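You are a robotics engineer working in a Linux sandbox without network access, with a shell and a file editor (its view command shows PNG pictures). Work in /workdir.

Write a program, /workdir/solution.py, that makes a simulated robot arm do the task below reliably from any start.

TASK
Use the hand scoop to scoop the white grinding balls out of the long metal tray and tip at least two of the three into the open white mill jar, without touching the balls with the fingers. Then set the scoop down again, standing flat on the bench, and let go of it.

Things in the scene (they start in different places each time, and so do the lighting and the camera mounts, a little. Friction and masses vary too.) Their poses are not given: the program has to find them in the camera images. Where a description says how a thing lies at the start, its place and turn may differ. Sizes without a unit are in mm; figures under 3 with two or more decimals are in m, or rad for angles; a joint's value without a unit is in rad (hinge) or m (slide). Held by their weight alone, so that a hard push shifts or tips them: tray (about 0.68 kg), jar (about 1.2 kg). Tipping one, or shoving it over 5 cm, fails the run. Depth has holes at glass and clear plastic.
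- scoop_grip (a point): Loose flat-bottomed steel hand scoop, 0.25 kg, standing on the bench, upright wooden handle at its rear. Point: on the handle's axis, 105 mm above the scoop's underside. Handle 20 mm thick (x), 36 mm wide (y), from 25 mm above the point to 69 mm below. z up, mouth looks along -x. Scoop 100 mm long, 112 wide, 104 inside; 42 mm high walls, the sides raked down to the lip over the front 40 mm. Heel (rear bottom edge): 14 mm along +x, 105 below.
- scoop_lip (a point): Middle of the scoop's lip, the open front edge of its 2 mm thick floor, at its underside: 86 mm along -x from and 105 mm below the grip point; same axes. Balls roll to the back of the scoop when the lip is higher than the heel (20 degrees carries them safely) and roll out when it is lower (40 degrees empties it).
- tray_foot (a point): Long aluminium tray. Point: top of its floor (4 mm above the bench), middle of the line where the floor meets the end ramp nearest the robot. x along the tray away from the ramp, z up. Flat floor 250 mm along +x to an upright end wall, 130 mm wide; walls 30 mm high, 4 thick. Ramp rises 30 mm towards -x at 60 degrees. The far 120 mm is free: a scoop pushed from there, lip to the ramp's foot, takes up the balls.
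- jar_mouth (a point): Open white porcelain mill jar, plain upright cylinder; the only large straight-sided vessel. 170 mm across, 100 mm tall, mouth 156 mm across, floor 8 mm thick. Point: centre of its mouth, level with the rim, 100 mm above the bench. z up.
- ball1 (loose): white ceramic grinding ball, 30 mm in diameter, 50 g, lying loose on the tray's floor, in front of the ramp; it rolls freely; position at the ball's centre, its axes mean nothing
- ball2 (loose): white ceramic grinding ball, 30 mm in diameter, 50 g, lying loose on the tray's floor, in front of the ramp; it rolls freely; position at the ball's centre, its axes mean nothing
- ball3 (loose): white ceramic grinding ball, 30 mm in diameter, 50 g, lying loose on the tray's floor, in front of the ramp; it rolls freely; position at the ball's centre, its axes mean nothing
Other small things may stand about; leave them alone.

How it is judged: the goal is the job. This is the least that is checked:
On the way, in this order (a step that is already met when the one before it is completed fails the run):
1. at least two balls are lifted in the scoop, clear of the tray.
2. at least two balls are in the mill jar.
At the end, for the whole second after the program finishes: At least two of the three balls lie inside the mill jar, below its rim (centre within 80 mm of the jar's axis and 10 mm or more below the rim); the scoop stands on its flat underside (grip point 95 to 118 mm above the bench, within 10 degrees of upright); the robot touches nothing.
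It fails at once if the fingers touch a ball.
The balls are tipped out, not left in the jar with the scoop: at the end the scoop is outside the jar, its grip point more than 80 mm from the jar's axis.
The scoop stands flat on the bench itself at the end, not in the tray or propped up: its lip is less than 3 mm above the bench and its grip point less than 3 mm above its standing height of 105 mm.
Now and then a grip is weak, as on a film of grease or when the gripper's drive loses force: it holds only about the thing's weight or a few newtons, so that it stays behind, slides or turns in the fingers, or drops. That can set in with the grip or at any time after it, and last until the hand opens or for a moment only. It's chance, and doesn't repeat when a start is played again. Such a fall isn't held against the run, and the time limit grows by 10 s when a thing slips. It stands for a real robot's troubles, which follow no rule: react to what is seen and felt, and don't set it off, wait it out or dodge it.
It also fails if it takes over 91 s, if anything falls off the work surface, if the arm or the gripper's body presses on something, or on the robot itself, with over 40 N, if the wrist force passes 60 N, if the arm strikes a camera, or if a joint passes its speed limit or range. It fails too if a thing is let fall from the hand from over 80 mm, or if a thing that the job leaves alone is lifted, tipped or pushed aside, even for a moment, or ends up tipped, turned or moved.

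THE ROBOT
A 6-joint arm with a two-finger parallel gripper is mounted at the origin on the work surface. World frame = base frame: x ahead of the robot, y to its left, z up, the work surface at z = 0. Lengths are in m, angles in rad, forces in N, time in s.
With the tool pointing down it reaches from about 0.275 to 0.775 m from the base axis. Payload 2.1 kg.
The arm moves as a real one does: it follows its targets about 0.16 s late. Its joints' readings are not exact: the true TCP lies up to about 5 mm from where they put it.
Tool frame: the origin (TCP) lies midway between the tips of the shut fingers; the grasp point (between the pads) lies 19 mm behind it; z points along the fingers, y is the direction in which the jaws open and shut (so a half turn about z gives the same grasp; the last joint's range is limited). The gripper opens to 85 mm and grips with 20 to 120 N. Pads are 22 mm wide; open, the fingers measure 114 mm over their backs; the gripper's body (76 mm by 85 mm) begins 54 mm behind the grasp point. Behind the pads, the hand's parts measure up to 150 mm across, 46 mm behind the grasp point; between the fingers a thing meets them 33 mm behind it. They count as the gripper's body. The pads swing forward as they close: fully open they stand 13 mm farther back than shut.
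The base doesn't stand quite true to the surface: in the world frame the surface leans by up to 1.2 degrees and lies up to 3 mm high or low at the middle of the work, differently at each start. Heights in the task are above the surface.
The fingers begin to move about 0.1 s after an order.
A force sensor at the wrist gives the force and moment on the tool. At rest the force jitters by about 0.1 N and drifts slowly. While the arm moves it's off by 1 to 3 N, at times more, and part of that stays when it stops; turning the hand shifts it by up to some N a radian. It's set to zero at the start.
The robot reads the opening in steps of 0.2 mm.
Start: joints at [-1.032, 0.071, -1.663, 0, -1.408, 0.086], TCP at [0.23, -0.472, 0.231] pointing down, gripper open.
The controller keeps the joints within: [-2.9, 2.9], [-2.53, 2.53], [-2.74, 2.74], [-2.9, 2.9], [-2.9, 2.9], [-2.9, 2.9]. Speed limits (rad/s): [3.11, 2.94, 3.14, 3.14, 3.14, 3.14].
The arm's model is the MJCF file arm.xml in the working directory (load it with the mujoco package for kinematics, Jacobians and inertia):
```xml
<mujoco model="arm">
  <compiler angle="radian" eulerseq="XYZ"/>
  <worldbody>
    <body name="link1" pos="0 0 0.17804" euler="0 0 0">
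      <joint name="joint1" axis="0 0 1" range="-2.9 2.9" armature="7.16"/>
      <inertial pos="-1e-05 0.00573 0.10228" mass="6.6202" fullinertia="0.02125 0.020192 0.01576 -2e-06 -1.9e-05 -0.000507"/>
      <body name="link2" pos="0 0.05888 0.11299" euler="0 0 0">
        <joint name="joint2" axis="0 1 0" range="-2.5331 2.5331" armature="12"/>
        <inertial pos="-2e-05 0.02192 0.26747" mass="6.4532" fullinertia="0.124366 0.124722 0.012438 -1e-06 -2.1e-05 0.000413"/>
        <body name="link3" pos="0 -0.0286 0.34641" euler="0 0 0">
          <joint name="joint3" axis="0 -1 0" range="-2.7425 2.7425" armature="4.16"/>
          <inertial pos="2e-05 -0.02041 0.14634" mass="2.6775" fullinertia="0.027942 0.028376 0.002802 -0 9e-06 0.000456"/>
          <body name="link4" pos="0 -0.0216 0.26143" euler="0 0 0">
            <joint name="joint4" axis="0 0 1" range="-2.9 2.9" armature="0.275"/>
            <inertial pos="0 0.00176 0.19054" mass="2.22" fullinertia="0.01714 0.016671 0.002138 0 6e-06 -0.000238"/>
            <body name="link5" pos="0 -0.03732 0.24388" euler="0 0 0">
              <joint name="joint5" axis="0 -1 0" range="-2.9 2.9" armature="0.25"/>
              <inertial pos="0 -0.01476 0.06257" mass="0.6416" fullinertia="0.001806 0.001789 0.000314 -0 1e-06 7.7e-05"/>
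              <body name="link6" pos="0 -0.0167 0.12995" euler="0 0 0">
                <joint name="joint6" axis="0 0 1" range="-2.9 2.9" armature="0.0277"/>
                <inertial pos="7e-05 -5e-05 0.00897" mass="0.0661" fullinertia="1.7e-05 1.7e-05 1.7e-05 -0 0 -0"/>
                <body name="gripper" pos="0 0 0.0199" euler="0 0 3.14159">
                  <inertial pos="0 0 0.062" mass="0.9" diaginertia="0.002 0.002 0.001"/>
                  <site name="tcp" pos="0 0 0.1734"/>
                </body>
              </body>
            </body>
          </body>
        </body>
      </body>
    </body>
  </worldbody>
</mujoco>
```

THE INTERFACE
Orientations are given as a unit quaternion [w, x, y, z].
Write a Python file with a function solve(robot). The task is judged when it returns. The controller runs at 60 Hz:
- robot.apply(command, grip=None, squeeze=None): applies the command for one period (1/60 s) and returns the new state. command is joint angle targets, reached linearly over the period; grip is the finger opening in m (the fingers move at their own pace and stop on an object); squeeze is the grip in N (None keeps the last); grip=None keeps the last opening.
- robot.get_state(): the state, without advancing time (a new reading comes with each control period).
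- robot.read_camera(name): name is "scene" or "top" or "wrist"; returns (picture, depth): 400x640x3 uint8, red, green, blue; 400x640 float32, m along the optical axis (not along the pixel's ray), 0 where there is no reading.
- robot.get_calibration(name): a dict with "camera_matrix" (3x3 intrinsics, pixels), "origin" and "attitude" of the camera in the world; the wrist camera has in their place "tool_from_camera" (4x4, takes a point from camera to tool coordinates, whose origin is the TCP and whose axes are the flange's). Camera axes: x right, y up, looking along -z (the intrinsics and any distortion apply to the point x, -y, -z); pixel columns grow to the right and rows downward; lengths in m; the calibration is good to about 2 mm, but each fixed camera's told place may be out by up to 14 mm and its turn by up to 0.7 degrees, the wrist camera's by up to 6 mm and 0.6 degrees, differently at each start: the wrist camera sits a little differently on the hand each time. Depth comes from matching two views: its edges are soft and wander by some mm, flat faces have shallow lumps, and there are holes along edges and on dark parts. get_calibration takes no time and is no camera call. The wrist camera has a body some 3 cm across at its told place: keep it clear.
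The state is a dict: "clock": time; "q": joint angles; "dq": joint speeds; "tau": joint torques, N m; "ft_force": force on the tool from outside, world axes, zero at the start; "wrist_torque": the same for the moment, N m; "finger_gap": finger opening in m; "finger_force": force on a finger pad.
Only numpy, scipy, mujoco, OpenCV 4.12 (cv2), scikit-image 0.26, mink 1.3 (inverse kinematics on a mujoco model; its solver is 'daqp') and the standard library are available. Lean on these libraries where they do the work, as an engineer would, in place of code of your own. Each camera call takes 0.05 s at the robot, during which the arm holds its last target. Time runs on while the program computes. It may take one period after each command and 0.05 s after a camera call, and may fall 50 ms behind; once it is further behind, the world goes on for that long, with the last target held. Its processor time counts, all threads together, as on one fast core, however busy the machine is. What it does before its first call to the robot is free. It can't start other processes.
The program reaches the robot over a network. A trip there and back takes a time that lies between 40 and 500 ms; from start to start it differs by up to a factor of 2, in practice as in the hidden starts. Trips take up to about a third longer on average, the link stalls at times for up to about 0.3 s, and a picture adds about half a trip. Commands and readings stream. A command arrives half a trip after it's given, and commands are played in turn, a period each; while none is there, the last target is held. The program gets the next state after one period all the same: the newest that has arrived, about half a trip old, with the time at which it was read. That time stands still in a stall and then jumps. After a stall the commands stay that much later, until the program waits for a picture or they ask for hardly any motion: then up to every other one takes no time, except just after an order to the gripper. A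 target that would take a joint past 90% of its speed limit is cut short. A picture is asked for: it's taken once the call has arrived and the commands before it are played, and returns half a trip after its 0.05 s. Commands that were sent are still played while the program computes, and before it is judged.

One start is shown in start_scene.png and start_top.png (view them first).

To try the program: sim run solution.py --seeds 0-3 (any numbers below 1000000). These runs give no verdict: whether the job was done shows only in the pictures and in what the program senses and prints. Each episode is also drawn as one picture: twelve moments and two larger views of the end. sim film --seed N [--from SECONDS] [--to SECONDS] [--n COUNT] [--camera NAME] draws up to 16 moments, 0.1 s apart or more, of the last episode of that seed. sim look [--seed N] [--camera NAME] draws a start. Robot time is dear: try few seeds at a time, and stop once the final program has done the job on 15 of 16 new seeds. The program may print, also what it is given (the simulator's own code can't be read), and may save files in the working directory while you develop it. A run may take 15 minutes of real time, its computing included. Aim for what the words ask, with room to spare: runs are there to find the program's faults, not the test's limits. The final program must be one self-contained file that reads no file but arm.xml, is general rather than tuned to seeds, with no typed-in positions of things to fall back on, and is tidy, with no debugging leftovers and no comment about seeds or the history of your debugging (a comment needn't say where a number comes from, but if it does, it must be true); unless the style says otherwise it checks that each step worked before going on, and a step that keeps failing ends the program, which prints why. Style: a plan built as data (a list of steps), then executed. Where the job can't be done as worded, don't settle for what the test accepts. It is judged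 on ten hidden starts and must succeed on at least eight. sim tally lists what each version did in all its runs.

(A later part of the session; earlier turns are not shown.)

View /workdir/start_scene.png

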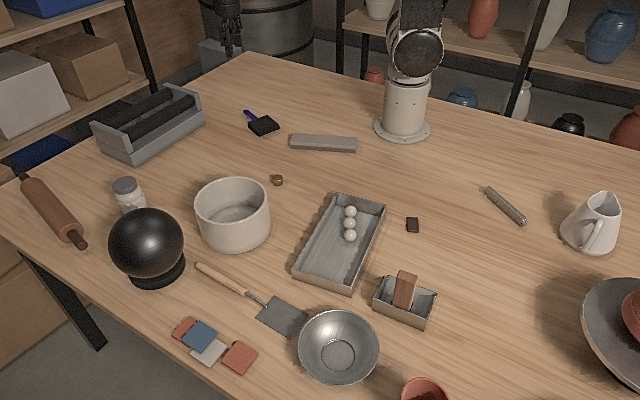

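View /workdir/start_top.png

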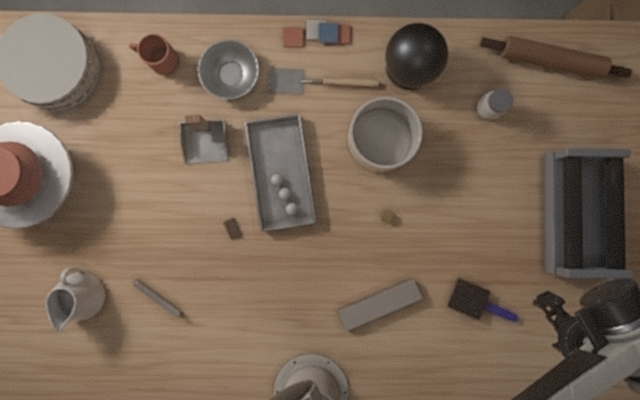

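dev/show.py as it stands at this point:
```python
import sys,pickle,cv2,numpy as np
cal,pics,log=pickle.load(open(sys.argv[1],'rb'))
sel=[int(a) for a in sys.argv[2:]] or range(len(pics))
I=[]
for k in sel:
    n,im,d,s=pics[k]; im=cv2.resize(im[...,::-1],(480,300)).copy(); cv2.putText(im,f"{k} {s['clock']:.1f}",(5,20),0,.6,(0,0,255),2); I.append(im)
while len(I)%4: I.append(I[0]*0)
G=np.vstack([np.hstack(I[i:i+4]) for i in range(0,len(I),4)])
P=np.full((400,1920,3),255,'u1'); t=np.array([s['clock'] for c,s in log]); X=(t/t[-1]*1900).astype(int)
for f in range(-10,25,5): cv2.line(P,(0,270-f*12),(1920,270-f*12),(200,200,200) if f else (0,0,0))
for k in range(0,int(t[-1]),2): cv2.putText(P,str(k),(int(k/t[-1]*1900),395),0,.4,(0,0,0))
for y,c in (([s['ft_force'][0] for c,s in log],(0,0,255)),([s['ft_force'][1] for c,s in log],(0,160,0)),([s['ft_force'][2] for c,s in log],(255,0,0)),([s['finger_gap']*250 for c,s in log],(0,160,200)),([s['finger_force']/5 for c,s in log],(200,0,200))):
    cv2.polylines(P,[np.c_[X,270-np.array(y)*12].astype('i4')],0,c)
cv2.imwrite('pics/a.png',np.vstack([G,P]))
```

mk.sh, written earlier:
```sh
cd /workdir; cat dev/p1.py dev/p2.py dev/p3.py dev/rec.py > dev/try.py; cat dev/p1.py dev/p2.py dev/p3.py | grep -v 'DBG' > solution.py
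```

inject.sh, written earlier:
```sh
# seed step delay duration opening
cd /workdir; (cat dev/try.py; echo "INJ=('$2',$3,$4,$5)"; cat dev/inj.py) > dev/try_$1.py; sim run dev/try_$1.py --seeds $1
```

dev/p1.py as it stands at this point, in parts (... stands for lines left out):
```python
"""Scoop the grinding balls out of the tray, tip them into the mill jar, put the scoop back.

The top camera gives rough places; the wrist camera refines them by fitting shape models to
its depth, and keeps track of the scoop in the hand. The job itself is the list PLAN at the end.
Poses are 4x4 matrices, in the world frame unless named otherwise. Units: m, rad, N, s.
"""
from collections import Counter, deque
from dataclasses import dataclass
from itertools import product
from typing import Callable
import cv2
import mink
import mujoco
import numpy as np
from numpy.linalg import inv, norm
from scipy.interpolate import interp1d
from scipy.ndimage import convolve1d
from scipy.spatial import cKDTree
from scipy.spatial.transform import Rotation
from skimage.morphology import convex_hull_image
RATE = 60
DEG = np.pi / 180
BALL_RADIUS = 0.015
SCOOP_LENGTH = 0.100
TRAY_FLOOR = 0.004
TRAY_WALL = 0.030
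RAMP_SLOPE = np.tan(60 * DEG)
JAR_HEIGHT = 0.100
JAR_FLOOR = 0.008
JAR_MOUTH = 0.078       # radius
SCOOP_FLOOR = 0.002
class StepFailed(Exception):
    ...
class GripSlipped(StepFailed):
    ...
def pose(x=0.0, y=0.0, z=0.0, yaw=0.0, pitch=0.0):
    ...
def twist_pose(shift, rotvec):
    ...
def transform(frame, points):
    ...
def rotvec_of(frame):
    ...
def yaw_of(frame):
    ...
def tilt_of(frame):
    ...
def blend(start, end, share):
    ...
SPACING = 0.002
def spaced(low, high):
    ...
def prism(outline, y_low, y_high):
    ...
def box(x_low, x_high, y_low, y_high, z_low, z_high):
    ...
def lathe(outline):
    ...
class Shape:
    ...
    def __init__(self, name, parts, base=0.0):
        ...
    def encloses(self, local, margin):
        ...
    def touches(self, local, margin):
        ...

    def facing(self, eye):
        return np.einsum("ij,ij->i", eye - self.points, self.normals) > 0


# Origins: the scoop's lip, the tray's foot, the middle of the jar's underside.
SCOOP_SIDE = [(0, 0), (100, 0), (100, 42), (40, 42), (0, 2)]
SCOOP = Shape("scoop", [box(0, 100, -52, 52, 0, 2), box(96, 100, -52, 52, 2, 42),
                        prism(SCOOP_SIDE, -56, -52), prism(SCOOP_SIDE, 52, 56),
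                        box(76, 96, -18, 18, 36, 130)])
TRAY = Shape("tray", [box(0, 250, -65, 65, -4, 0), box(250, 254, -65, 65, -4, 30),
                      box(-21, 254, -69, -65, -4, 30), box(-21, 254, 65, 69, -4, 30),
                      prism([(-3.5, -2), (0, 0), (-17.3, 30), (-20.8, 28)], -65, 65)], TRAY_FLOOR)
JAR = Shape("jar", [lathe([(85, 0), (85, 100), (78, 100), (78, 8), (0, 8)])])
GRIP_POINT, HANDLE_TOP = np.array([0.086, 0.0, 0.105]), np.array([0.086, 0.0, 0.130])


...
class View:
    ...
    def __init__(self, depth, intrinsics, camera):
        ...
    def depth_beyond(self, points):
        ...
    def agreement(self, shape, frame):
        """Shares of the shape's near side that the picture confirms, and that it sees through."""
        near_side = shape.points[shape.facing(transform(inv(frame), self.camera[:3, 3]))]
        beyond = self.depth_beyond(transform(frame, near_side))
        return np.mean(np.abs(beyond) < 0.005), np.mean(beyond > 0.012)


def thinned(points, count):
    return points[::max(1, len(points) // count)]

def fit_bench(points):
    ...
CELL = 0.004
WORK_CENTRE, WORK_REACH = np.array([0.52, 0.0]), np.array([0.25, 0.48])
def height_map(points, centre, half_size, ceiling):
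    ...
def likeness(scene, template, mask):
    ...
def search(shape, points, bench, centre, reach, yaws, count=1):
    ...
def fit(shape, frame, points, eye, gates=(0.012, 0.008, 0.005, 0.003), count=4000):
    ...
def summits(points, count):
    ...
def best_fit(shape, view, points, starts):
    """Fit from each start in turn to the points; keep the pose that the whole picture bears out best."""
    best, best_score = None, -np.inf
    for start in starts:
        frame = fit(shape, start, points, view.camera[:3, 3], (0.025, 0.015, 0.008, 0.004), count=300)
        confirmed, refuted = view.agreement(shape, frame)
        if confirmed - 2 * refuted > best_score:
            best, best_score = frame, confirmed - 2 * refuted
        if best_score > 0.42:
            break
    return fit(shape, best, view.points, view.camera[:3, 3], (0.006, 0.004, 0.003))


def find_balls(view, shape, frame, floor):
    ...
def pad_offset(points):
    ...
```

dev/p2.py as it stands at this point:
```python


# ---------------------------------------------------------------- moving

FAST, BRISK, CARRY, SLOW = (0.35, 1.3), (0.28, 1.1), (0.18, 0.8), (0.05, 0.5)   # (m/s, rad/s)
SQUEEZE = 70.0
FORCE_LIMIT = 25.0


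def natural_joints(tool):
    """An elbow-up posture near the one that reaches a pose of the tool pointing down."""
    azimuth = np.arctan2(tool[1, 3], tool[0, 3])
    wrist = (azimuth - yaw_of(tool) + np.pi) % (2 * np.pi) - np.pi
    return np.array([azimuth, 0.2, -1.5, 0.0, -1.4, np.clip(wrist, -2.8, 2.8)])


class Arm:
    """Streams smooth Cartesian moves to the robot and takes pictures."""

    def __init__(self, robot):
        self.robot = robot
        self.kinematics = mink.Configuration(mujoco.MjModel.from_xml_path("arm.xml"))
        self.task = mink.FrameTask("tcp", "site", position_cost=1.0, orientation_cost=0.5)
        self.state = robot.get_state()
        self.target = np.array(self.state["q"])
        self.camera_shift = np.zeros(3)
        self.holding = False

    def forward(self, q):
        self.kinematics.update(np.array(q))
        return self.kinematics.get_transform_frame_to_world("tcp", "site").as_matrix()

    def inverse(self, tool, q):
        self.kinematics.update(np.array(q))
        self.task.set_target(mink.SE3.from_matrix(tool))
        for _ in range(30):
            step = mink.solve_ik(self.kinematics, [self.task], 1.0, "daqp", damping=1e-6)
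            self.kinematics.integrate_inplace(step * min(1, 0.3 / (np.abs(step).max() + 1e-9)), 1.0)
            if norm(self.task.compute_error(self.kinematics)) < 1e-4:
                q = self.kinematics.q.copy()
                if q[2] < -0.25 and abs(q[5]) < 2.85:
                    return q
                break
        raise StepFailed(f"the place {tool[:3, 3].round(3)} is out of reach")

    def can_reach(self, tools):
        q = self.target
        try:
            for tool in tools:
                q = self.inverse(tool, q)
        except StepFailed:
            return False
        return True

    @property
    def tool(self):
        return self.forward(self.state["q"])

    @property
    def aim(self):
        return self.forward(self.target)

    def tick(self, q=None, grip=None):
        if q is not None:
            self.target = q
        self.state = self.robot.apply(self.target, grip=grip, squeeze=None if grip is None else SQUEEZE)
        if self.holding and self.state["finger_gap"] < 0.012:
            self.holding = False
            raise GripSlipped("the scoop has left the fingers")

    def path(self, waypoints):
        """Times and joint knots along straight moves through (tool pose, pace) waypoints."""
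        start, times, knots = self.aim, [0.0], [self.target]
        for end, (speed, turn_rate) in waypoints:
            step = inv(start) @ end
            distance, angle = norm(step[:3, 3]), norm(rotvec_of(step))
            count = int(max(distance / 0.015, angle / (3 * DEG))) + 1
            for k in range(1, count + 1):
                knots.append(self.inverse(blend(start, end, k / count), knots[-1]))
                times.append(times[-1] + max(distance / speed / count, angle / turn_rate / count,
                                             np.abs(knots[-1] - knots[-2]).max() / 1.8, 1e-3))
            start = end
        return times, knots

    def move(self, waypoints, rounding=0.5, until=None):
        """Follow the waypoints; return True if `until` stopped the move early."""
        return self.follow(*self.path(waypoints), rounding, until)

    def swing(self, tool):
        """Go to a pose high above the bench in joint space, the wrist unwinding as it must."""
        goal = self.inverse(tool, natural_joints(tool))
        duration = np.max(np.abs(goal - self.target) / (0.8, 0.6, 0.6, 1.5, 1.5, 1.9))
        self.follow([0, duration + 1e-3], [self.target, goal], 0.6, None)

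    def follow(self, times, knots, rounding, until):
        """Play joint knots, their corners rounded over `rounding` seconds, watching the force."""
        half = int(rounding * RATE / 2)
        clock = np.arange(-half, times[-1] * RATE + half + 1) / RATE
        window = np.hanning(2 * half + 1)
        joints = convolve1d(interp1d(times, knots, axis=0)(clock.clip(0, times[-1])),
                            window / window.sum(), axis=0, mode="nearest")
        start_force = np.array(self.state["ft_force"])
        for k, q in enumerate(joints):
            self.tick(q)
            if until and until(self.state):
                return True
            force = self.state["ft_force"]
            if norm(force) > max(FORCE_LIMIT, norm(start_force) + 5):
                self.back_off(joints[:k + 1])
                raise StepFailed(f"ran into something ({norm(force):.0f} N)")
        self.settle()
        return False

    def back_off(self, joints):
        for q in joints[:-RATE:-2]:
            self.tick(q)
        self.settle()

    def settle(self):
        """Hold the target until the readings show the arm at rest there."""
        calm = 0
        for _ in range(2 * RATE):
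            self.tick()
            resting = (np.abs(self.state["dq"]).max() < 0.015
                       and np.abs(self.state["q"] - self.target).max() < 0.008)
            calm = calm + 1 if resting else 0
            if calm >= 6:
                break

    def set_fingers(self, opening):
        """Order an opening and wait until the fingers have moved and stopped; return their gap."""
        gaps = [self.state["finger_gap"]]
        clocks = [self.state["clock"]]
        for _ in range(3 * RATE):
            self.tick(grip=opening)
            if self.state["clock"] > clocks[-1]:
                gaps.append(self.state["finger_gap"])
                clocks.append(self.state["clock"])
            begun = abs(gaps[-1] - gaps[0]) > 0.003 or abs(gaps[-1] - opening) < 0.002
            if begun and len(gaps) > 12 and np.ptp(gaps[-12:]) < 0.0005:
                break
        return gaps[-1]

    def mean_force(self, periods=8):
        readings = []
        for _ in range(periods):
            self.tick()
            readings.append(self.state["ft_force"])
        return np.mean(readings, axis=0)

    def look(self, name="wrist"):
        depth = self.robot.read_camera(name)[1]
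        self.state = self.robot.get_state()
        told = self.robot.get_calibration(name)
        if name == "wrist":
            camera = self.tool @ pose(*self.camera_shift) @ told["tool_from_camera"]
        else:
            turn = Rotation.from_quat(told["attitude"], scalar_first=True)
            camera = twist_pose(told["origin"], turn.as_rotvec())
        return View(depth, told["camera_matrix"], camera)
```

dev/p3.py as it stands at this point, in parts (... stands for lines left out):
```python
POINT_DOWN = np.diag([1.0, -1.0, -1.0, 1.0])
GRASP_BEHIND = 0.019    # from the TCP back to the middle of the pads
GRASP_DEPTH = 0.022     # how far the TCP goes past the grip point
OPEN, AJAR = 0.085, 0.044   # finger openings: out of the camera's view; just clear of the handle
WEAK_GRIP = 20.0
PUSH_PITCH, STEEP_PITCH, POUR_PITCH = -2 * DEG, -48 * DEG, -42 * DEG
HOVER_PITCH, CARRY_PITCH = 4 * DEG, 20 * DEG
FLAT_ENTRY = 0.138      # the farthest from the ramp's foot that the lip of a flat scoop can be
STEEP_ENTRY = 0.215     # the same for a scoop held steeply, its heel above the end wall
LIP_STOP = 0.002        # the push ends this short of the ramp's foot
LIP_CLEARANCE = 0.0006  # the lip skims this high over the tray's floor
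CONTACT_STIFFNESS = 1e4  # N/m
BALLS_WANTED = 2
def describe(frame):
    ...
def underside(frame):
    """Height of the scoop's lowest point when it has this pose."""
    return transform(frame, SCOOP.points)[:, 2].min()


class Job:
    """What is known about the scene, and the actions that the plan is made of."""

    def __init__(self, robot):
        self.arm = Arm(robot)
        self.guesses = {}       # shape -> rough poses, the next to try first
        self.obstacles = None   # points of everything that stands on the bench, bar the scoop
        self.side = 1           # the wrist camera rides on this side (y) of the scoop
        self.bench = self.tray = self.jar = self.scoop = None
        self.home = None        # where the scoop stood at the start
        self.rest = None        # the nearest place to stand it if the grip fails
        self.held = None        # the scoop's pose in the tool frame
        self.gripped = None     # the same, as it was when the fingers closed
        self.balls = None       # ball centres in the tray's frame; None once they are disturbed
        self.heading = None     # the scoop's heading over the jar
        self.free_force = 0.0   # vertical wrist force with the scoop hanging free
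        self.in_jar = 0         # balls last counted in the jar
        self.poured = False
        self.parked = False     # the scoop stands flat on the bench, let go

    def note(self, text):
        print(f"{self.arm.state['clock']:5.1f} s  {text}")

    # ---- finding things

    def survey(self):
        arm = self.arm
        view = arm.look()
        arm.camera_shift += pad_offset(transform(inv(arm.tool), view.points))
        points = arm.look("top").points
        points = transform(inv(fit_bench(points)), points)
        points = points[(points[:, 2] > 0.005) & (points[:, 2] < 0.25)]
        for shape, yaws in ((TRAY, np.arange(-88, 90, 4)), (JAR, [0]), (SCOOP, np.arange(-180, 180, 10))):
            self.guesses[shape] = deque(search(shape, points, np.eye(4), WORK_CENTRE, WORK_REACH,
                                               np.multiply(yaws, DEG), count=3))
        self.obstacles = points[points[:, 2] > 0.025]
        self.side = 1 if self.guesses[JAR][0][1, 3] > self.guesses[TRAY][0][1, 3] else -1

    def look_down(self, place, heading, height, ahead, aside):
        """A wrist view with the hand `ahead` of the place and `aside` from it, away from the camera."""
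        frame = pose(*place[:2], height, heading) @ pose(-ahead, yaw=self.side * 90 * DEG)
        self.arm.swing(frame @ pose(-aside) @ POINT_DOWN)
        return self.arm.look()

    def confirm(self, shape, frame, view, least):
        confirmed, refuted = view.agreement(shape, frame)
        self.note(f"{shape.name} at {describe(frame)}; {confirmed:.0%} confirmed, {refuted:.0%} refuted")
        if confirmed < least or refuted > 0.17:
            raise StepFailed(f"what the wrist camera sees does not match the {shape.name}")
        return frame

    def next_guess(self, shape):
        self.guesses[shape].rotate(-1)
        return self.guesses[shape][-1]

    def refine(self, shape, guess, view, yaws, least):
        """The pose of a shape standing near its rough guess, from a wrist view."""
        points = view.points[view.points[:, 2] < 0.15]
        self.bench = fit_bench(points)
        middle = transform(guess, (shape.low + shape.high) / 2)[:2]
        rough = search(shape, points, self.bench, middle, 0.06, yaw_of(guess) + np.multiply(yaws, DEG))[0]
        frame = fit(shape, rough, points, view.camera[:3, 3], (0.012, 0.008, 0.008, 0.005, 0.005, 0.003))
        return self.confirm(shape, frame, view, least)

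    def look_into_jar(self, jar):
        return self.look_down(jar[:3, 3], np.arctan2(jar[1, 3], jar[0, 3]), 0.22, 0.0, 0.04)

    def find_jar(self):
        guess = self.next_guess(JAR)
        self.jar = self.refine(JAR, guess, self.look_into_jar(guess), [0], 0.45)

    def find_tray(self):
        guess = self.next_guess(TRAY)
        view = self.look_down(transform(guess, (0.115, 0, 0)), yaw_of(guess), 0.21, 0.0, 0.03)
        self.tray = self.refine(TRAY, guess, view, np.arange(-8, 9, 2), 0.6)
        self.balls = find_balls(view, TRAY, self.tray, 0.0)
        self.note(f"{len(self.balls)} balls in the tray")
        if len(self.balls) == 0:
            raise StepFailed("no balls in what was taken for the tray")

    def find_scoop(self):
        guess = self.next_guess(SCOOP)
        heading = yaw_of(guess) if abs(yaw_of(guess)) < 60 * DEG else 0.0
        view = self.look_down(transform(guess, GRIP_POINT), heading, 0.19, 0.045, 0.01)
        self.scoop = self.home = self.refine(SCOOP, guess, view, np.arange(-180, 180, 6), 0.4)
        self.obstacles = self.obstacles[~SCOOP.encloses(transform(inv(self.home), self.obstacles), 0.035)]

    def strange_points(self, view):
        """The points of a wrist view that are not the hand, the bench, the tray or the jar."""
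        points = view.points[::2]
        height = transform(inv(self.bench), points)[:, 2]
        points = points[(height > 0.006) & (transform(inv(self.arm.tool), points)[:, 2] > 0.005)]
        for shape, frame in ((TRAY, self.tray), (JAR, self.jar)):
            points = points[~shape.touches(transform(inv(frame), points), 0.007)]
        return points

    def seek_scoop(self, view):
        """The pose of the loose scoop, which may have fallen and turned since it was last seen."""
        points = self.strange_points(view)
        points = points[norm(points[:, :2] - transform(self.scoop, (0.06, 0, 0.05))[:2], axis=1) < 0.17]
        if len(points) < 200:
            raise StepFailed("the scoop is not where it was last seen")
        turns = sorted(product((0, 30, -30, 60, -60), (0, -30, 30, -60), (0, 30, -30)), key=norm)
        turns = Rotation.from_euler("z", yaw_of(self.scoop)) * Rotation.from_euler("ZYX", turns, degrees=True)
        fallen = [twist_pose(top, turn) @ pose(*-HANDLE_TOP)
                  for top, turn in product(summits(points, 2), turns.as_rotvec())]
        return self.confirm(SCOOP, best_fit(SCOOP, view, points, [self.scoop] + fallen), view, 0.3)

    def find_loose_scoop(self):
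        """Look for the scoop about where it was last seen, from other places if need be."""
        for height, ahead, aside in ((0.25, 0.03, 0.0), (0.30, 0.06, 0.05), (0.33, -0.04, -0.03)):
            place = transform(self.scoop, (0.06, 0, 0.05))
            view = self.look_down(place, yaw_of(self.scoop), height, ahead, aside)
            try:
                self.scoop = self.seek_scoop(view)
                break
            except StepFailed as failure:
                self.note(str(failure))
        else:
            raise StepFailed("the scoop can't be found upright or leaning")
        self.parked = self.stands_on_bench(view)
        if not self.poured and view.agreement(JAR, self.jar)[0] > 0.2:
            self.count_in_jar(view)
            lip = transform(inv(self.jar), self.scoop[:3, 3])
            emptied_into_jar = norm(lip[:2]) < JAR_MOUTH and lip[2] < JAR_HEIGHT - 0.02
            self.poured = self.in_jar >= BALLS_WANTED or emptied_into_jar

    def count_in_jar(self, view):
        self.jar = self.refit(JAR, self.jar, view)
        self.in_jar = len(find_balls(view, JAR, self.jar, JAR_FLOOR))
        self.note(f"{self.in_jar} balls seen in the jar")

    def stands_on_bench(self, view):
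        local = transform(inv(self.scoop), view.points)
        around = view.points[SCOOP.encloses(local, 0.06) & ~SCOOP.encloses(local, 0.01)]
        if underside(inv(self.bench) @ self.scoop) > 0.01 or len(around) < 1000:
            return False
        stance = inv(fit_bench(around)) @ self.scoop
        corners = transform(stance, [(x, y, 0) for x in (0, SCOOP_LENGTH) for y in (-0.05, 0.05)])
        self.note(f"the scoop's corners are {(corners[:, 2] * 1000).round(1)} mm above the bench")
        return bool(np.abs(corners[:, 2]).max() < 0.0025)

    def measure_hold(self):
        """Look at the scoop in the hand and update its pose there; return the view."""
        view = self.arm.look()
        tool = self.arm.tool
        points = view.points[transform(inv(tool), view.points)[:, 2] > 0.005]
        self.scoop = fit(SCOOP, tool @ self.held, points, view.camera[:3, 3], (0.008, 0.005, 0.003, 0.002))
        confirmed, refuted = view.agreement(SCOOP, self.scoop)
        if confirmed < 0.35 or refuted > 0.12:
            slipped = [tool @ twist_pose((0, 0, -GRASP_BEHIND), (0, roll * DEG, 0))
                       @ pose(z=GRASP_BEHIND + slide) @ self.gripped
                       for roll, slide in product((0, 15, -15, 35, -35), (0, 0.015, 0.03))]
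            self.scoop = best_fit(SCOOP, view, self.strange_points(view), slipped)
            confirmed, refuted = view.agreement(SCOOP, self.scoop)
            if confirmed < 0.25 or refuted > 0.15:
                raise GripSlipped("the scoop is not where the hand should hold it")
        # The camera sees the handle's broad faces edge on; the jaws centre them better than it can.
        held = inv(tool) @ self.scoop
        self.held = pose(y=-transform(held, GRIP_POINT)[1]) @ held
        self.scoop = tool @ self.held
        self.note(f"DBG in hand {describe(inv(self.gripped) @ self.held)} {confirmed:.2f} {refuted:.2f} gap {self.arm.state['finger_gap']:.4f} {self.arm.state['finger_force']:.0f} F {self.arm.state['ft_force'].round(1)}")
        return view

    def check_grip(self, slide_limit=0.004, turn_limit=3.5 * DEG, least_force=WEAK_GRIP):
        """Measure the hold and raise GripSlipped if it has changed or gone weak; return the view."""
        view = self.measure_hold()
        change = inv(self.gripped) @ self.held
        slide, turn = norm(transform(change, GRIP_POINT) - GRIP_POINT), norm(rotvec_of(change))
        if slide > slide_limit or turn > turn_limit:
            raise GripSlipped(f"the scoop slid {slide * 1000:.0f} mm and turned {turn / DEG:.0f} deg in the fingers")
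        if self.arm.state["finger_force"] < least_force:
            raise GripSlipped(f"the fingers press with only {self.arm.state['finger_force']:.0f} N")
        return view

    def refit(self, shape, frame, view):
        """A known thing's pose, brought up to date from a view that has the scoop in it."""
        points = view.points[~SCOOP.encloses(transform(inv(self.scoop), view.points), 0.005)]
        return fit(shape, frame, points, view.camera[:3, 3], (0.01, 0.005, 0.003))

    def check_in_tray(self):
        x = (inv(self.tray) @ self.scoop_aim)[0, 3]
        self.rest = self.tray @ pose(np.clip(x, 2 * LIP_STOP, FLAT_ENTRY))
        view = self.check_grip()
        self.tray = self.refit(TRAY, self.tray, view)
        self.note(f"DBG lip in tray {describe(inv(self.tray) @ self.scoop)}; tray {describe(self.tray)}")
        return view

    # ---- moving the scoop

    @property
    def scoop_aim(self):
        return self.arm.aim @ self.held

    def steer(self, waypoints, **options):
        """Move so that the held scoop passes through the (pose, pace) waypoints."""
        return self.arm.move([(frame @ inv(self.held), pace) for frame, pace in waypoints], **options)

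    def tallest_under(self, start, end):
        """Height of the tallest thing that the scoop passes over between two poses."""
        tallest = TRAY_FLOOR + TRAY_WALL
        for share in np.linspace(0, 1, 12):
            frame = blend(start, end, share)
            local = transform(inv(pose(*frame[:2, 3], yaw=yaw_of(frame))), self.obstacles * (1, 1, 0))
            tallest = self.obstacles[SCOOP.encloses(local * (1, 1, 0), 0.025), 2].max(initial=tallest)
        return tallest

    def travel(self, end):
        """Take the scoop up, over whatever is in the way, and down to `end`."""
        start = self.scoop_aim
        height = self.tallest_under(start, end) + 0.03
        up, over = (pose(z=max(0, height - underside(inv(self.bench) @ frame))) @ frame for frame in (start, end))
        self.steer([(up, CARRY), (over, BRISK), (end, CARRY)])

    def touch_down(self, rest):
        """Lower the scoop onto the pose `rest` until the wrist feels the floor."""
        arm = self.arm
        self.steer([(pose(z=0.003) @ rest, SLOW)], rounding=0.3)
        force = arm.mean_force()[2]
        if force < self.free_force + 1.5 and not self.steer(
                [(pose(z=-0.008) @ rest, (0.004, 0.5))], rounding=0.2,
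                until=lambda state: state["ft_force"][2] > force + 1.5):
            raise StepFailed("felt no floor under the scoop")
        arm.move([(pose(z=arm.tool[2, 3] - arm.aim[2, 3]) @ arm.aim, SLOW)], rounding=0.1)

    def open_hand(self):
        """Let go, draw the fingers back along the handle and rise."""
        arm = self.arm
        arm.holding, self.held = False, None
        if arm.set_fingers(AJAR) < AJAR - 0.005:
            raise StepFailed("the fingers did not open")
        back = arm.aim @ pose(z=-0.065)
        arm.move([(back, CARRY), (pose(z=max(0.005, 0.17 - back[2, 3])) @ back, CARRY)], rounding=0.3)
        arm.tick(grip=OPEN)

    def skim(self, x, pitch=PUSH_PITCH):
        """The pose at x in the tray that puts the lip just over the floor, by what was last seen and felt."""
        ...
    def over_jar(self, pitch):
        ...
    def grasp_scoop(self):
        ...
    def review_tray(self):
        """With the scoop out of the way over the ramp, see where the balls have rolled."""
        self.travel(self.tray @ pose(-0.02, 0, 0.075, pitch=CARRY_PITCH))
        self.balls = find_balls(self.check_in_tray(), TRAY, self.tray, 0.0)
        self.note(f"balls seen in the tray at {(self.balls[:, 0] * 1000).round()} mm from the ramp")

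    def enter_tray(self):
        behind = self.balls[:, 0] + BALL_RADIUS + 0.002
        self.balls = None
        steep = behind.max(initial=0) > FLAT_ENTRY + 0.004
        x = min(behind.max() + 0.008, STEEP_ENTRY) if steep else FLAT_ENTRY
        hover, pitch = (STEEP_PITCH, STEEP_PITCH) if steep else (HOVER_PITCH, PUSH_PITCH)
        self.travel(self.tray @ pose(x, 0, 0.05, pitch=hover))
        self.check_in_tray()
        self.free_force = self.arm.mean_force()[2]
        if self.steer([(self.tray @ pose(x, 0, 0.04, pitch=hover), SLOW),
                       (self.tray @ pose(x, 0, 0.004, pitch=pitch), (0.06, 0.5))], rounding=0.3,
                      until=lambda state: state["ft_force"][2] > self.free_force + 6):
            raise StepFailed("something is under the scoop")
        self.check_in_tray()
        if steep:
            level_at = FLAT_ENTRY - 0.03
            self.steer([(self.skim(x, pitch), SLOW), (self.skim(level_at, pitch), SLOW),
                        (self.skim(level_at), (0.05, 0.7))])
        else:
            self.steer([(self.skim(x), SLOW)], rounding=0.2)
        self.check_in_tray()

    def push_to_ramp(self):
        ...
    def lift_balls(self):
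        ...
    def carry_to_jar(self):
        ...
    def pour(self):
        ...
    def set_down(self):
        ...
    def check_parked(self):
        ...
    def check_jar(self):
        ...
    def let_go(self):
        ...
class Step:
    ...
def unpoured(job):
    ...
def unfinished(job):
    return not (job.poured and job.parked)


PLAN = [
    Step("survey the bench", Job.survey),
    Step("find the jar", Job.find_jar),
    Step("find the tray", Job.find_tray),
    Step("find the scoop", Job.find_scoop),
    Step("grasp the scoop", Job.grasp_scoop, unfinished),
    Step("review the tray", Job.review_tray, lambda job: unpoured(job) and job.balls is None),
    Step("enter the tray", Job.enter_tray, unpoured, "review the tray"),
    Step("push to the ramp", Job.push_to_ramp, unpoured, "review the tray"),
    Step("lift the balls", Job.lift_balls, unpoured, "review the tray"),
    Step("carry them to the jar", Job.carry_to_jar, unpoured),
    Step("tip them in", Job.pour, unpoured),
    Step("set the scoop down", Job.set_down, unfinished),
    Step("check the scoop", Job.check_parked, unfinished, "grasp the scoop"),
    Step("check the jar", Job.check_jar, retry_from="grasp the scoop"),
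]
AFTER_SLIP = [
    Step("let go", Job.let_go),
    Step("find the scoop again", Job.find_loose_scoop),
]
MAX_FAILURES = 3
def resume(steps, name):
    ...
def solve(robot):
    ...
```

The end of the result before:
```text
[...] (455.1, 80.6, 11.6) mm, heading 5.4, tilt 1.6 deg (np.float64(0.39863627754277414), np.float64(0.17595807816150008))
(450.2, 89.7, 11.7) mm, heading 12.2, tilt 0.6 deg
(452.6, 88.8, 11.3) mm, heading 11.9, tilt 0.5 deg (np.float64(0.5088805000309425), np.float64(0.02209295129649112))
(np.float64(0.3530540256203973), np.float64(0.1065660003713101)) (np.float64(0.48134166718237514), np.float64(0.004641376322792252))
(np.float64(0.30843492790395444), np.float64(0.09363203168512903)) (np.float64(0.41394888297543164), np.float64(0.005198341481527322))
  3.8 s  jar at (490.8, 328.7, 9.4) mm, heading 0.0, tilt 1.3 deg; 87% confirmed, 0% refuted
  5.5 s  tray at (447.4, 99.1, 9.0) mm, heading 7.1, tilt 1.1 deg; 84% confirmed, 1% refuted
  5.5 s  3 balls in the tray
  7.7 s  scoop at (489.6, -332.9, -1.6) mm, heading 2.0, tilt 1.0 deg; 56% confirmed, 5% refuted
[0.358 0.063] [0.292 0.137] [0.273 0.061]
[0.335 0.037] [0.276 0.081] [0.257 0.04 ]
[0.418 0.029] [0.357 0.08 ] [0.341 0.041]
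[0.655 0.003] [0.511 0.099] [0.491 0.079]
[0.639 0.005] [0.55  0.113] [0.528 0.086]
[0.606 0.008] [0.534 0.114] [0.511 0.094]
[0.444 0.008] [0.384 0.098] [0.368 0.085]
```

```bash
cd /workdir && python - <<'E'
def rep(a,b):
    global s
    assert s.count(a)==1,(s.count(a),a); s=s.replace(a,b)
def span(a,b,new):
    global s
    i=s.index(a); j=s.index(b,i); s=s[:i]+new+s[j:]
s=open('dev/p1.py').read()
rep("""SCOOP = Shape("scoop", [box(0, 100, -52, 52, 0, 2), box(96, 100, -52, 52, 2, 42),
                        prism(SCOOP_SIDE, -56, -52), prism(SCOOP_SIDE, 52, 56),
                        box(76, 96, -18, 18, 36, 130)])
""","""SCOOP_HANDLE = box(76, 96, -18, 18, 36, 130)
SCOOP = Shape("scoop", [box(0, 100, -52, 52, 0, 2), box(96, 100, -52, 52, 2, 42), SCOOP_HANDLE,
                        prism(SCOOP_SIDE, -56, -52), prism(SCOOP_SIDE, 52, 56)])
HANDLE = Shape("scoop's handle", [SCOOP_HANDLE])
""")
rep('''        return np.mean(np.abs(beyond) < 0.005), np.mean(beyond > 0.012)
''','''        return np.mean(np.abs(beyond) < 0.005), np.mean(beyond > 0.012)

    def score(self, shape, frame):
        confirmed, refuted = self.agreement(shape, frame)
        return confirmed - 2 * refuted
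''')
rep('''        confirmed, refuted = view.agreement(shape, frame)
        if confirmed - 2 * refuted > best_score:
            best, best_score = frame, confirmed - 2 * refuted
''','''        score = view.score(shape, frame)
        if score > best_score:
            best, best_score = frame, score
''')
open('dev/p1.py','w').write(s)

s=open('dev/p2.py').read()
span("FAST, BRISK","SQUEEZE","""# Paces: (m/s, rad/s).
FAST, BRISK, CARRY = (0.35, 1.3), (0.28, 1.1), (0.18, 0.8)
SLOW, WARY, CREEP = (0.05, 0.5), (0.025, 0.5), (0.004, 0.5)
""")
rep("rounding=0.5, until=None):","rounding=0.5, until=None, force_limit=FORCE_LIMIT):")
rep("rounding, until)\n\n    def swing","rounding, until, force_limit)\n\n    def swing")
rep("0.6, None)","0.6, None, FORCE_LIMIT)")
rep("def follow(self, times, knots, rounding, until):","def follow(self, times, knots, rounding, until, force_limit):")
rep("""        start_force = np.array(self.state["ft_force"])
""","""        force_limit = max(force_limit, norm(self.state["ft_force"]) + 5)
""")
rep("max(FORCE_LIMIT, norm(start_force) + 5):","force_limit:")
open('dev/p2.py','w').write(s)

s=open('dev/p3.py').read()
rep("self.obstacles = points[points[:, 2] > 0.025]","self.obstacles = thinned(points[points[:, 2] > 0.025], 12000)")
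rep("""[0], 0.45)
""","""[0], 0.45)
        self.obstacles = self.obstacles + (self.jar - guess)[:3, 3] * (1, 1, 0)
""")
rep("""        return self.confirm(SCOOP, best_fit(SCOOP, view, points, [self.scoop] + fallen), view, 0.3)
""","""        frame = self.confirm(SCOOP, best_fit(SCOOP, view, points, [self.scoop] + fallen), view, 0.3)
        if view.score(HANDLE, frame) < 0:
            raise StepFailed("the scoop's handle is not where its body suggests")
        return frame
""")
span("        return fit(shape, frame, points, view.camera[:3, 3], (0.01","    def check_in_tray",'''        frame = fit(shape, frame, points, view.camera[:3, 3], (0.01, 0.005, 0.003))
        if view.agreement(shape, frame)[1] > 0.05:
            shoved = self.match_standing(shape, frame, points, view, np.arange(-20, 21, 2))
            frame = max(frame, shoved, key=lambda candidate: view.score(shape, candidate))
        return frame

''')
span("    def refine(","    def look_into_jar",'''    def match_standing(self, shape, guess, points, view, turns):
        """The pose of a shape that stands on the bench near its guess, turned by one of `turns` (deg)."""
        points = points[points[:, 2] < 0.15]
        middle = transform(guess, (shape.low + shape.high) / 2)[:2]
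        rough = search(shape, points, self.bench, middle, 0.06, yaw_of(guess) + np.multiply(turns, DEG))[0]
        return fit(shape, rough, points, view.camera[:3, 3], (0.012, 0.008, 0.008, 0.005, 0.005, 0.003))

    def refine(self, shape, guess, view, turns, least):
        self.bench = fit_bench(view.points)
        return self.confirm(shape, self.match_standing(shape, guess, view.points, view, turns), view, least)

''')
span("    def check_in_tray(","    # ---- moving the scoop",'''    def check_over_tray(self):
        """Check the grip and measure the tray afresh in the same picture; return the view."""
        view = self.check_grip()
        self.tray = self.refit(TRAY, self.tray, view)
        self.note(f"DBG lip in tray {describe(inv(self.tray) @ self.scoop)}; tray {describe(self.tray)} {np.round(view.agreement(TRAY, self.tray), 3)}")
        if view.agreement(TRAY, self.tray)[1] > 0.08:
            raise StepFailed("the tray is not where it was")
        return view

    def check_in_tray(self):
        x = (inv(self.tray) @ self.scoop_aim)[0, 3]
        self.rest = self.tray @ pose(np.clip(x, LIP_STOP, FLAT_ENTRY))
        return self.check_over_tray()

''')
rep("find_balls(self.check_in_tray(), TRAY","find_balls(self.check_over_tray(), TRAY")
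span("    def tallest_under(","    def open_hand(",'''    def tallest_under(self, start, end):
        """Height of the tallest thing that the scoop passes over between two poses."""
        tallest = TRAY_FLOOR + TRAY_WALL
        for share in np.linspace(0, 1, 3 + int(norm((end - start)[:3, 3]) / 0.03)):
            frame = blend(start, end, share)
            local = transform(inv(pose(*frame[:2, 3], yaw=yaw_of(frame))), self.obstacles)
            tallest = self.obstacles[SCOOP.encloses(local * (1, 1, 0), 0.025), 2].max(initial=tallest)
        return tallest

    def travel(self, end):
        """Take the scoop up, low over whatever is in the way, and down to `end`."""
        start = self.scoop_aim
        count = 2 + int(norm((end - start)[:2, 3]) / 0.08)
        route = [blend(start, end, share) for share in np.linspace(0, 1, count)]
        legs = [self.tallest_under(a, b) + 0.03 for a, b in zip(route, route[1:])]
        heights = np.maximum(legs[:1] + legs, legs + legs[-1:])
        raised = [pose(z=max(0, height - underside(inv(self.bench) @ frame))) @ frame
                  for frame, height in zip(route, heights)]
        self.steer([(raised[0], CARRY)] + [(frame, BRISK) for frame in raised[1:]] + [(end, CARRY)])

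    def touch_down(self, rest):
        """Lower the scoop towards the pose `rest` until the wrist feels something carry it."""
        arm = self.arm

        def feels(force):
            return lambda state: state["ft_force"][2] > force

        if not self.steer([(pose(z=0.003) @ rest, WARY)], rounding=0.3, until=feels(self.free_force + 4)):
            touch = min(arm.mean_force()[2], self.free_force + 1.0) + 1.5
            if not self.steer([(pose(z=-0.008) @ rest, CREEP)], rounding=0.2, until=feels(touch)):
                raise StepFailed("felt no floor under the scoop")
        arm.move([(pose(z=arm.tool[2, 3] - arm.aim[2, 3]) @ arm.aim, SLOW)], rounding=0.1, force_limit=np.inf)

''')
span("        if self.steer([(self.tray @ pose(x, 0, 0.04, pitch=hover), SLOW),","        self.check_in_tray()\n        if steep",'''        self.steer([(self.tray @ pose(x, 0, 0.042, pitch=hover), SLOW),
                    (self.tray @ pose(x, 0, 0.004, pitch=pitch), WARY)], rounding=0.3, force_limit=8.0)
''')
open('dev/p3.py','w').write(s)
E
sh dev/mk.sh; sh dev/inject.sh 6 "enter the tray" 1.0 0.4 0.026 & sleep 3; sh dev/inject.sh 8 "tip them in" 1.2 0.8 0.04 > /tmp/o8; wait; cat /tmp/o8
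```

```text
seed 6: ran (59.36 s, 2.54 s of it while the program computed)
  peaks (forces smoothed over 0.04 s; joint_speed as a share of its limit): {'wrist_N': 9.74, 'joint_speed': 0.46}
  printed:
      0.0 s  survey the bench
      0.3 s  find the jar
      2.9 s  jar at (563.0, -158.0, 6.0) mm, heading 0.2, tilt 0.4 deg; 92% confirmed, 0% refuted
      2.9 s  find the tray
      4.6 s  tray at (451.7, 93.7, 11.6) mm, heading 6.2, tilt 0.6 deg; 84% confirmed, 1% refuted
      4.6 s  3 balls in the tray
      4.6 s  find the scoop
      6.4 s  scoop at (458.7, 334.9, 9.0) mm, heading -23.9, tilt 0.5 deg; 67% confirmed, 3% refuted
      6.4 s  grasp the scoop
     10.2 s  enter the tray
    INJECT
     12.6 s  'enter the tray' failed: the scoop slid 38 mm and turned 26 deg in the fingers
     12.6 s  let go
     18.2 s  find the scoop again
     19.8 s  scoop at (600.2, 116.1, 10.4) mm, heading 8.0, tilt 0.5 deg; 72% confirmed, 2% refuted
     19.8 s  the scoop's corners are [3.3 3.3 4.1 4.1] mm above the bench
     19.8 s  grasp the scoop
     23.8 s  review the tray
     25.7 s  balls seen in the tray at [99.] mm from the ramp
     25.7 s  enter the tray
     30.8 s  push to the ramp
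     36.8 s  3 balls on the scoop, [6. 6. 6.] mm behind its lip
     36.8 s  lift the balls
     39.0 s  the scoop is 1.9 N heavier; 1 balls show beside the handle
     39.0 s  carry them to the jar
     42.0 s  tip them in
     46.4 s  set the scoop down
     54.3 s  check the scoop
     55.6 s  scoop at (459.2, 334.6, 9.0) mm, heading -23.1, tilt 0.5 deg; 68% confirmed, 3% refuted
     55.6 s  the scoop's corners are [-0.2  0.   0.   0.3] mm above the bench
     55.6 s  check the jar
     57.8 s  3 balls seen in the jar
     57.8 s  done
    dev/run009.pkl
seed 6 drawn, picture: /workdir/pics/film_18_6.png
1 run
seed 8: ran (47.48 s, 1.97 s of it while the program computed)
  peaks (forces smoothed over 0.04 s; joint_speed as a share of its limit): {'wrist_N': 10.96, 'joint_speed': 0.29}
  printed:
      0.0 s  survey the bench
      0.3 s  find the jar
      4.0 s  jar at (445.9, 335.2, 3.2) mm, heading -0.3, tilt 0.2 deg; 86% confirmed, 1% refuted
      4.0 s  find the tray
      5.7 s  tray at (489.6, 134.8, 6.1) mm, heading 9.4, tilt 0.2 deg; 86% confirmed, 1% refuted
      5.7 s  3 balls in the tray
      5.7 s  find the scoop
      7.7 s  scoop at (460.9, -212.9, 3.5) mm, heading -18.5, tilt 0.4 deg; 57% confirmed, 6% refuted
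      7.7 s  grasp the scoop
     11.8 s  enter the tray
     18.1 s  push to the ramp
     24.1 s  3 balls on the scoop, [6. 6. 6.] mm behind its lip
     24.1 s  lift the balls
     26.6 s  the scoop is 1.6 N heavier; 1 balls show beside the handle
     26.6 s  carry them to the jar
     29.3 s  tip them in
    INJECT
     33.8 s  set the scoop down
     42.2 s  check the scoop
     43.6 s  scoop at (462.2, -213.6, 3.9) mm, heading -19.1, tilt 0.6 deg; 63% confirmed, 3% refuted
     43.6 s  the scoop's corners are [-0.  -0.2  0.1 -0.1] mm above the bench
     43.6 s  check the jar
     46.0 s  3 balls seen in the jar
     46.0 s  done
    dev/run008.pkl
seed 8 drawn, picture: /workdir/pics/film_19_8.png
1 run
```

```bash
cd /workdir && python dev/show.py dev/run008.pkl 13 14 15 16 17 18 19; sim film --seed 8 --from 30 --to 34 --n 12
```

View /workdir/pics/a.png

```text
picture: /workdir/pics/part_1_8.png
```

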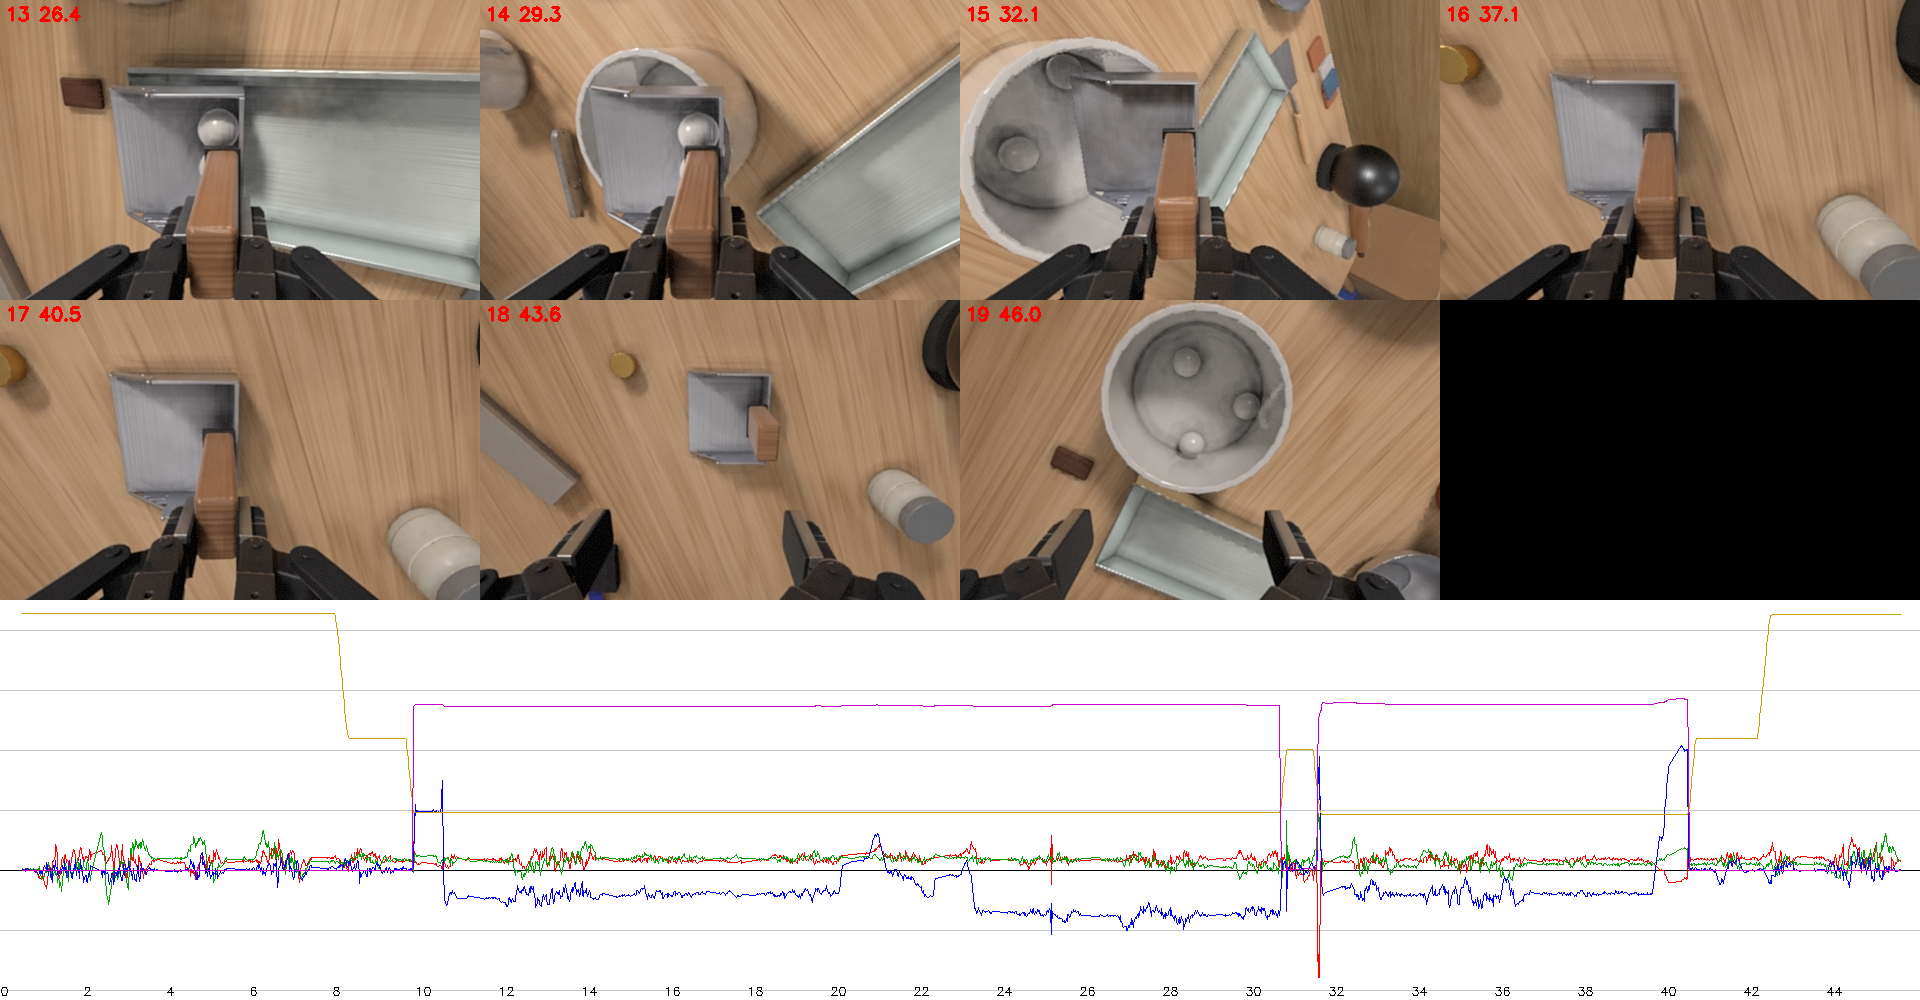

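```bash
cd /workdir && (sh dev/inject.sh 9 "carry them to the jar" 0.6 0.7 0.03 > /tmp/o1 & sleep 5; sh dev/inject.sh 10 "carry them to the jar" 2.2 0.8 0.035 > /tmp/o2 & sleep 5; sh dev/inject.sh 11 "set the scoop down" 1.2 0.6 0.03 > /tmp/o3; wait); for i in 1 2 3; do sed -n '1,2p;/INJECT/,$p' /tmp/o$i; done
```

```text
seed 9: ran (54.78 s, 9.51 s of it while the program computed)
  peaks (forces smoothed over 0.04 s; joint_speed as a share of its limit): {'wrist_N': 8.64, 'joint_speed': 0.39}
    INJECT
     26.7 s  'carry them to the jar' failed: the scoop has left the fingers
     26.7 s  let go
     27.0 s  'let go' failed: the fingers did not open
     27.0 s  let go
     28.8 s  find the scoop again
     31.6 s  scoop at (578.3, -217.6, -21.7) mm, heading 95.9, tilt 2.9 deg; 15% confirmed, 10% refuted
     31.6 s  what the wrist camera sees does not match the scoop
     33.8 s  scoop at (475.6, -152.2, -18.1) mm, heading 15.2, tilt 4.6 deg; 21% confirmed, 6% refuted
     33.8 s  what the wrist camera sees does not match the scoop
     36.8 s  scoop at (474.5, 16.3, -40.0) mm, heading -48.6, tilt 7.7 deg; 9% confirmed, 9% refuted
     36.8 s  what the wrist camera sees does not match the scoop
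     36.8 s  'find the scoop again' failed: the scoop can't be found upright or leaning
     36.8 s  find the scoop again
     39.5 s  scoop at (564.9, -219.0, -26.7) mm, heading 86.1, tilt 1.3 deg; 11% confirmed, 8% refuted
     39.5 s  what the wrist camera sees does not match the scoop
     41.7 s  scoop at (468.3, -88.7, 3.9) mm, heading 9.7, tilt 1.0 deg; 39% confirmed, 22% refuted
     41.7 s  what the wrist camera sees does not match the scoop
     44.6 s  scoop at (507.9, 45.9, -46.5) mm, heading -74.0, tilt 11.7 deg; 11% confirmed, 3% refuted
     44.6 s  what the wrist camera sees does not match the scoop
     44.6 s  'find the scoop again' failed: the scoop can't be found upright or leaning
     44.6 s  find the scoop again
     47.3 s  scoop at (578.1, -218.3, -26.1) mm, heading 96.4, tilt 0.9 deg; 16% confirmed, 6% refuted
     47.3 s  what the wrist camera sees does not match the scoop
     49.6 s  scoop at (476.4, -151.7, -14.1) mm, heading 14.9, tilt 4.3 deg; 21% confirmed, 9% refuted
     49.6 s  what the wrist camera sees does not match the scoop
     52.5 s  scoop at (464.6, 5.1, -44.5) mm, heading -45.8, tilt 15.6 deg; 8% confirmed, 8% refuted
     52.5 s  what the wrist camera sees does not match the scoop
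     52.5 s  'find the scoop again' failed: the scoop can't be found upright or leaning
    Giving up: 'find the scoop again' failed 3 times, lastly because the scoop can't be found upright or leaning.
    dev/run011.pkl
seed 9 drawn, picture: /workdir/pics/film_20_9.png
1 run
seed 10: ran (48.21 s, 2.08 s of it while the program computed)
  peaks (forces smoothed over 0.04 s; joint_speed as a share of its limit): {'wrist_N': 8.12, 'joint_speed': 0.29}
    INJECT
     30.6 s  tip them in
     35.4 s  set the scoop down
     43.0 s  check the scoop
     44.4 s  scoop at (538.9, -280.7, -0.1) mm, heading -12.5, tilt 1.0 deg; 63% confirmed, 4% refuted
     44.4 s  the scoop's corners are [-0.1  0.1 -0.2 -0.1] mm above the bench
     44.4 s  check the jar
     46.7 s  3 balls seen in the jar
     46.7 s  done
    dev/run010.pkl
seed 10 drawn, picture: /workdir/pics/film_21_10.png
1 run
seed 11: ran (61.39 s, 9.35 s of it while the program computed)
  peaks (forces smoothed over 0.04 s; joint_speed as a share of its limit): {'wrist_N': 5.79, 'joint_speed': 0.47}
    INJECT
     37.2 s  'set the scoop down' failed: the scoop has left the fingers
     37.2 s  let go
     39.0 s  find the scoop again
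     40.4 s  scoop at (582.0, -63.6, -99.8) mm, heading -82.1, tilt 73.3 deg; 25% confirmed, 2% refuted
     40.4 s  what the wrist camera sees does not match the scoop
     42.5 s  scoop at (666.0, -22.9, -99.6) mm, heading 6.4, tilt 72.2 deg; 16% confirmed, 0% refuted
     42.5 s  what the wrist camera sees does not match the scoop
     45.0 s  scoop at (592.5, -60.2, -101.2) mm, heading -82.0, tilt 73.1 deg; 23% confirmed, 2% refuted
     45.0 s  what the wrist camera sees does not match the scoop
     45.0 s  'find the scoop again' failed: the scoop can't be found upright or leaning
     45.0 s  find the scoop again
     47.5 s  scoop at (534.0, -59.6, -101.6) mm, heading -94.2, tilt 71.5 deg; 25% confirmed, 2% refuted
     47.5 s  what the wrist camera sees does not match the scoop
     49.6 s  scoop at (664.0, -21.9, -98.4) mm, heading 13.8, tilt 72.4 deg; 16% confirmed, 0% refuted
     49.6 s  what the wrist camera sees does not match the scoop
     52.0 s  scoop at (650.1, 33.0, -96.6) mm, heading 41.3, tilt 74.5 deg; 22% confirmed, 2% refuted
     52.0 s  what the wrist camera sees does not match the scoop
     52.0 s  'find the scoop again' failed: the scoop can't be found upright or leaning
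     52.0 s  find the scoop again
     54.7 s  scoop at (535.4, -57.9, -103.8) mm, heading -90.9, tilt 69.9 deg; 24% confirmed, 2% refuted
     54.7 s  what the wrist camera sees does not match the scoop
     56.8 s  scoop at (667.3, -21.6, -99.0) mm, heading 13.4, tilt 73.1 deg; 16% confirmed, 0% refuted
     56.8 s  what the wrist camera sees does not match the scoop
     59.1 s  scoop at (588.7, -59.8, -101.7) mm, heading -90.4, tilt 72.6 deg; 23% confirmed, 2% refuted
     59.1 s  what the wrist camera sees does not match the scoop
     59.1 s  'find the scoop again' failed: the scoop can't be found upright or leaning
    Giving up: 'find the scoop again' failed 3 times, lastly because the scoop can't be found upright or leaning.
    dev/run012.pkl
seed 11 drawn, picture: /workdir/pics/film_22_11.png
1 run
```

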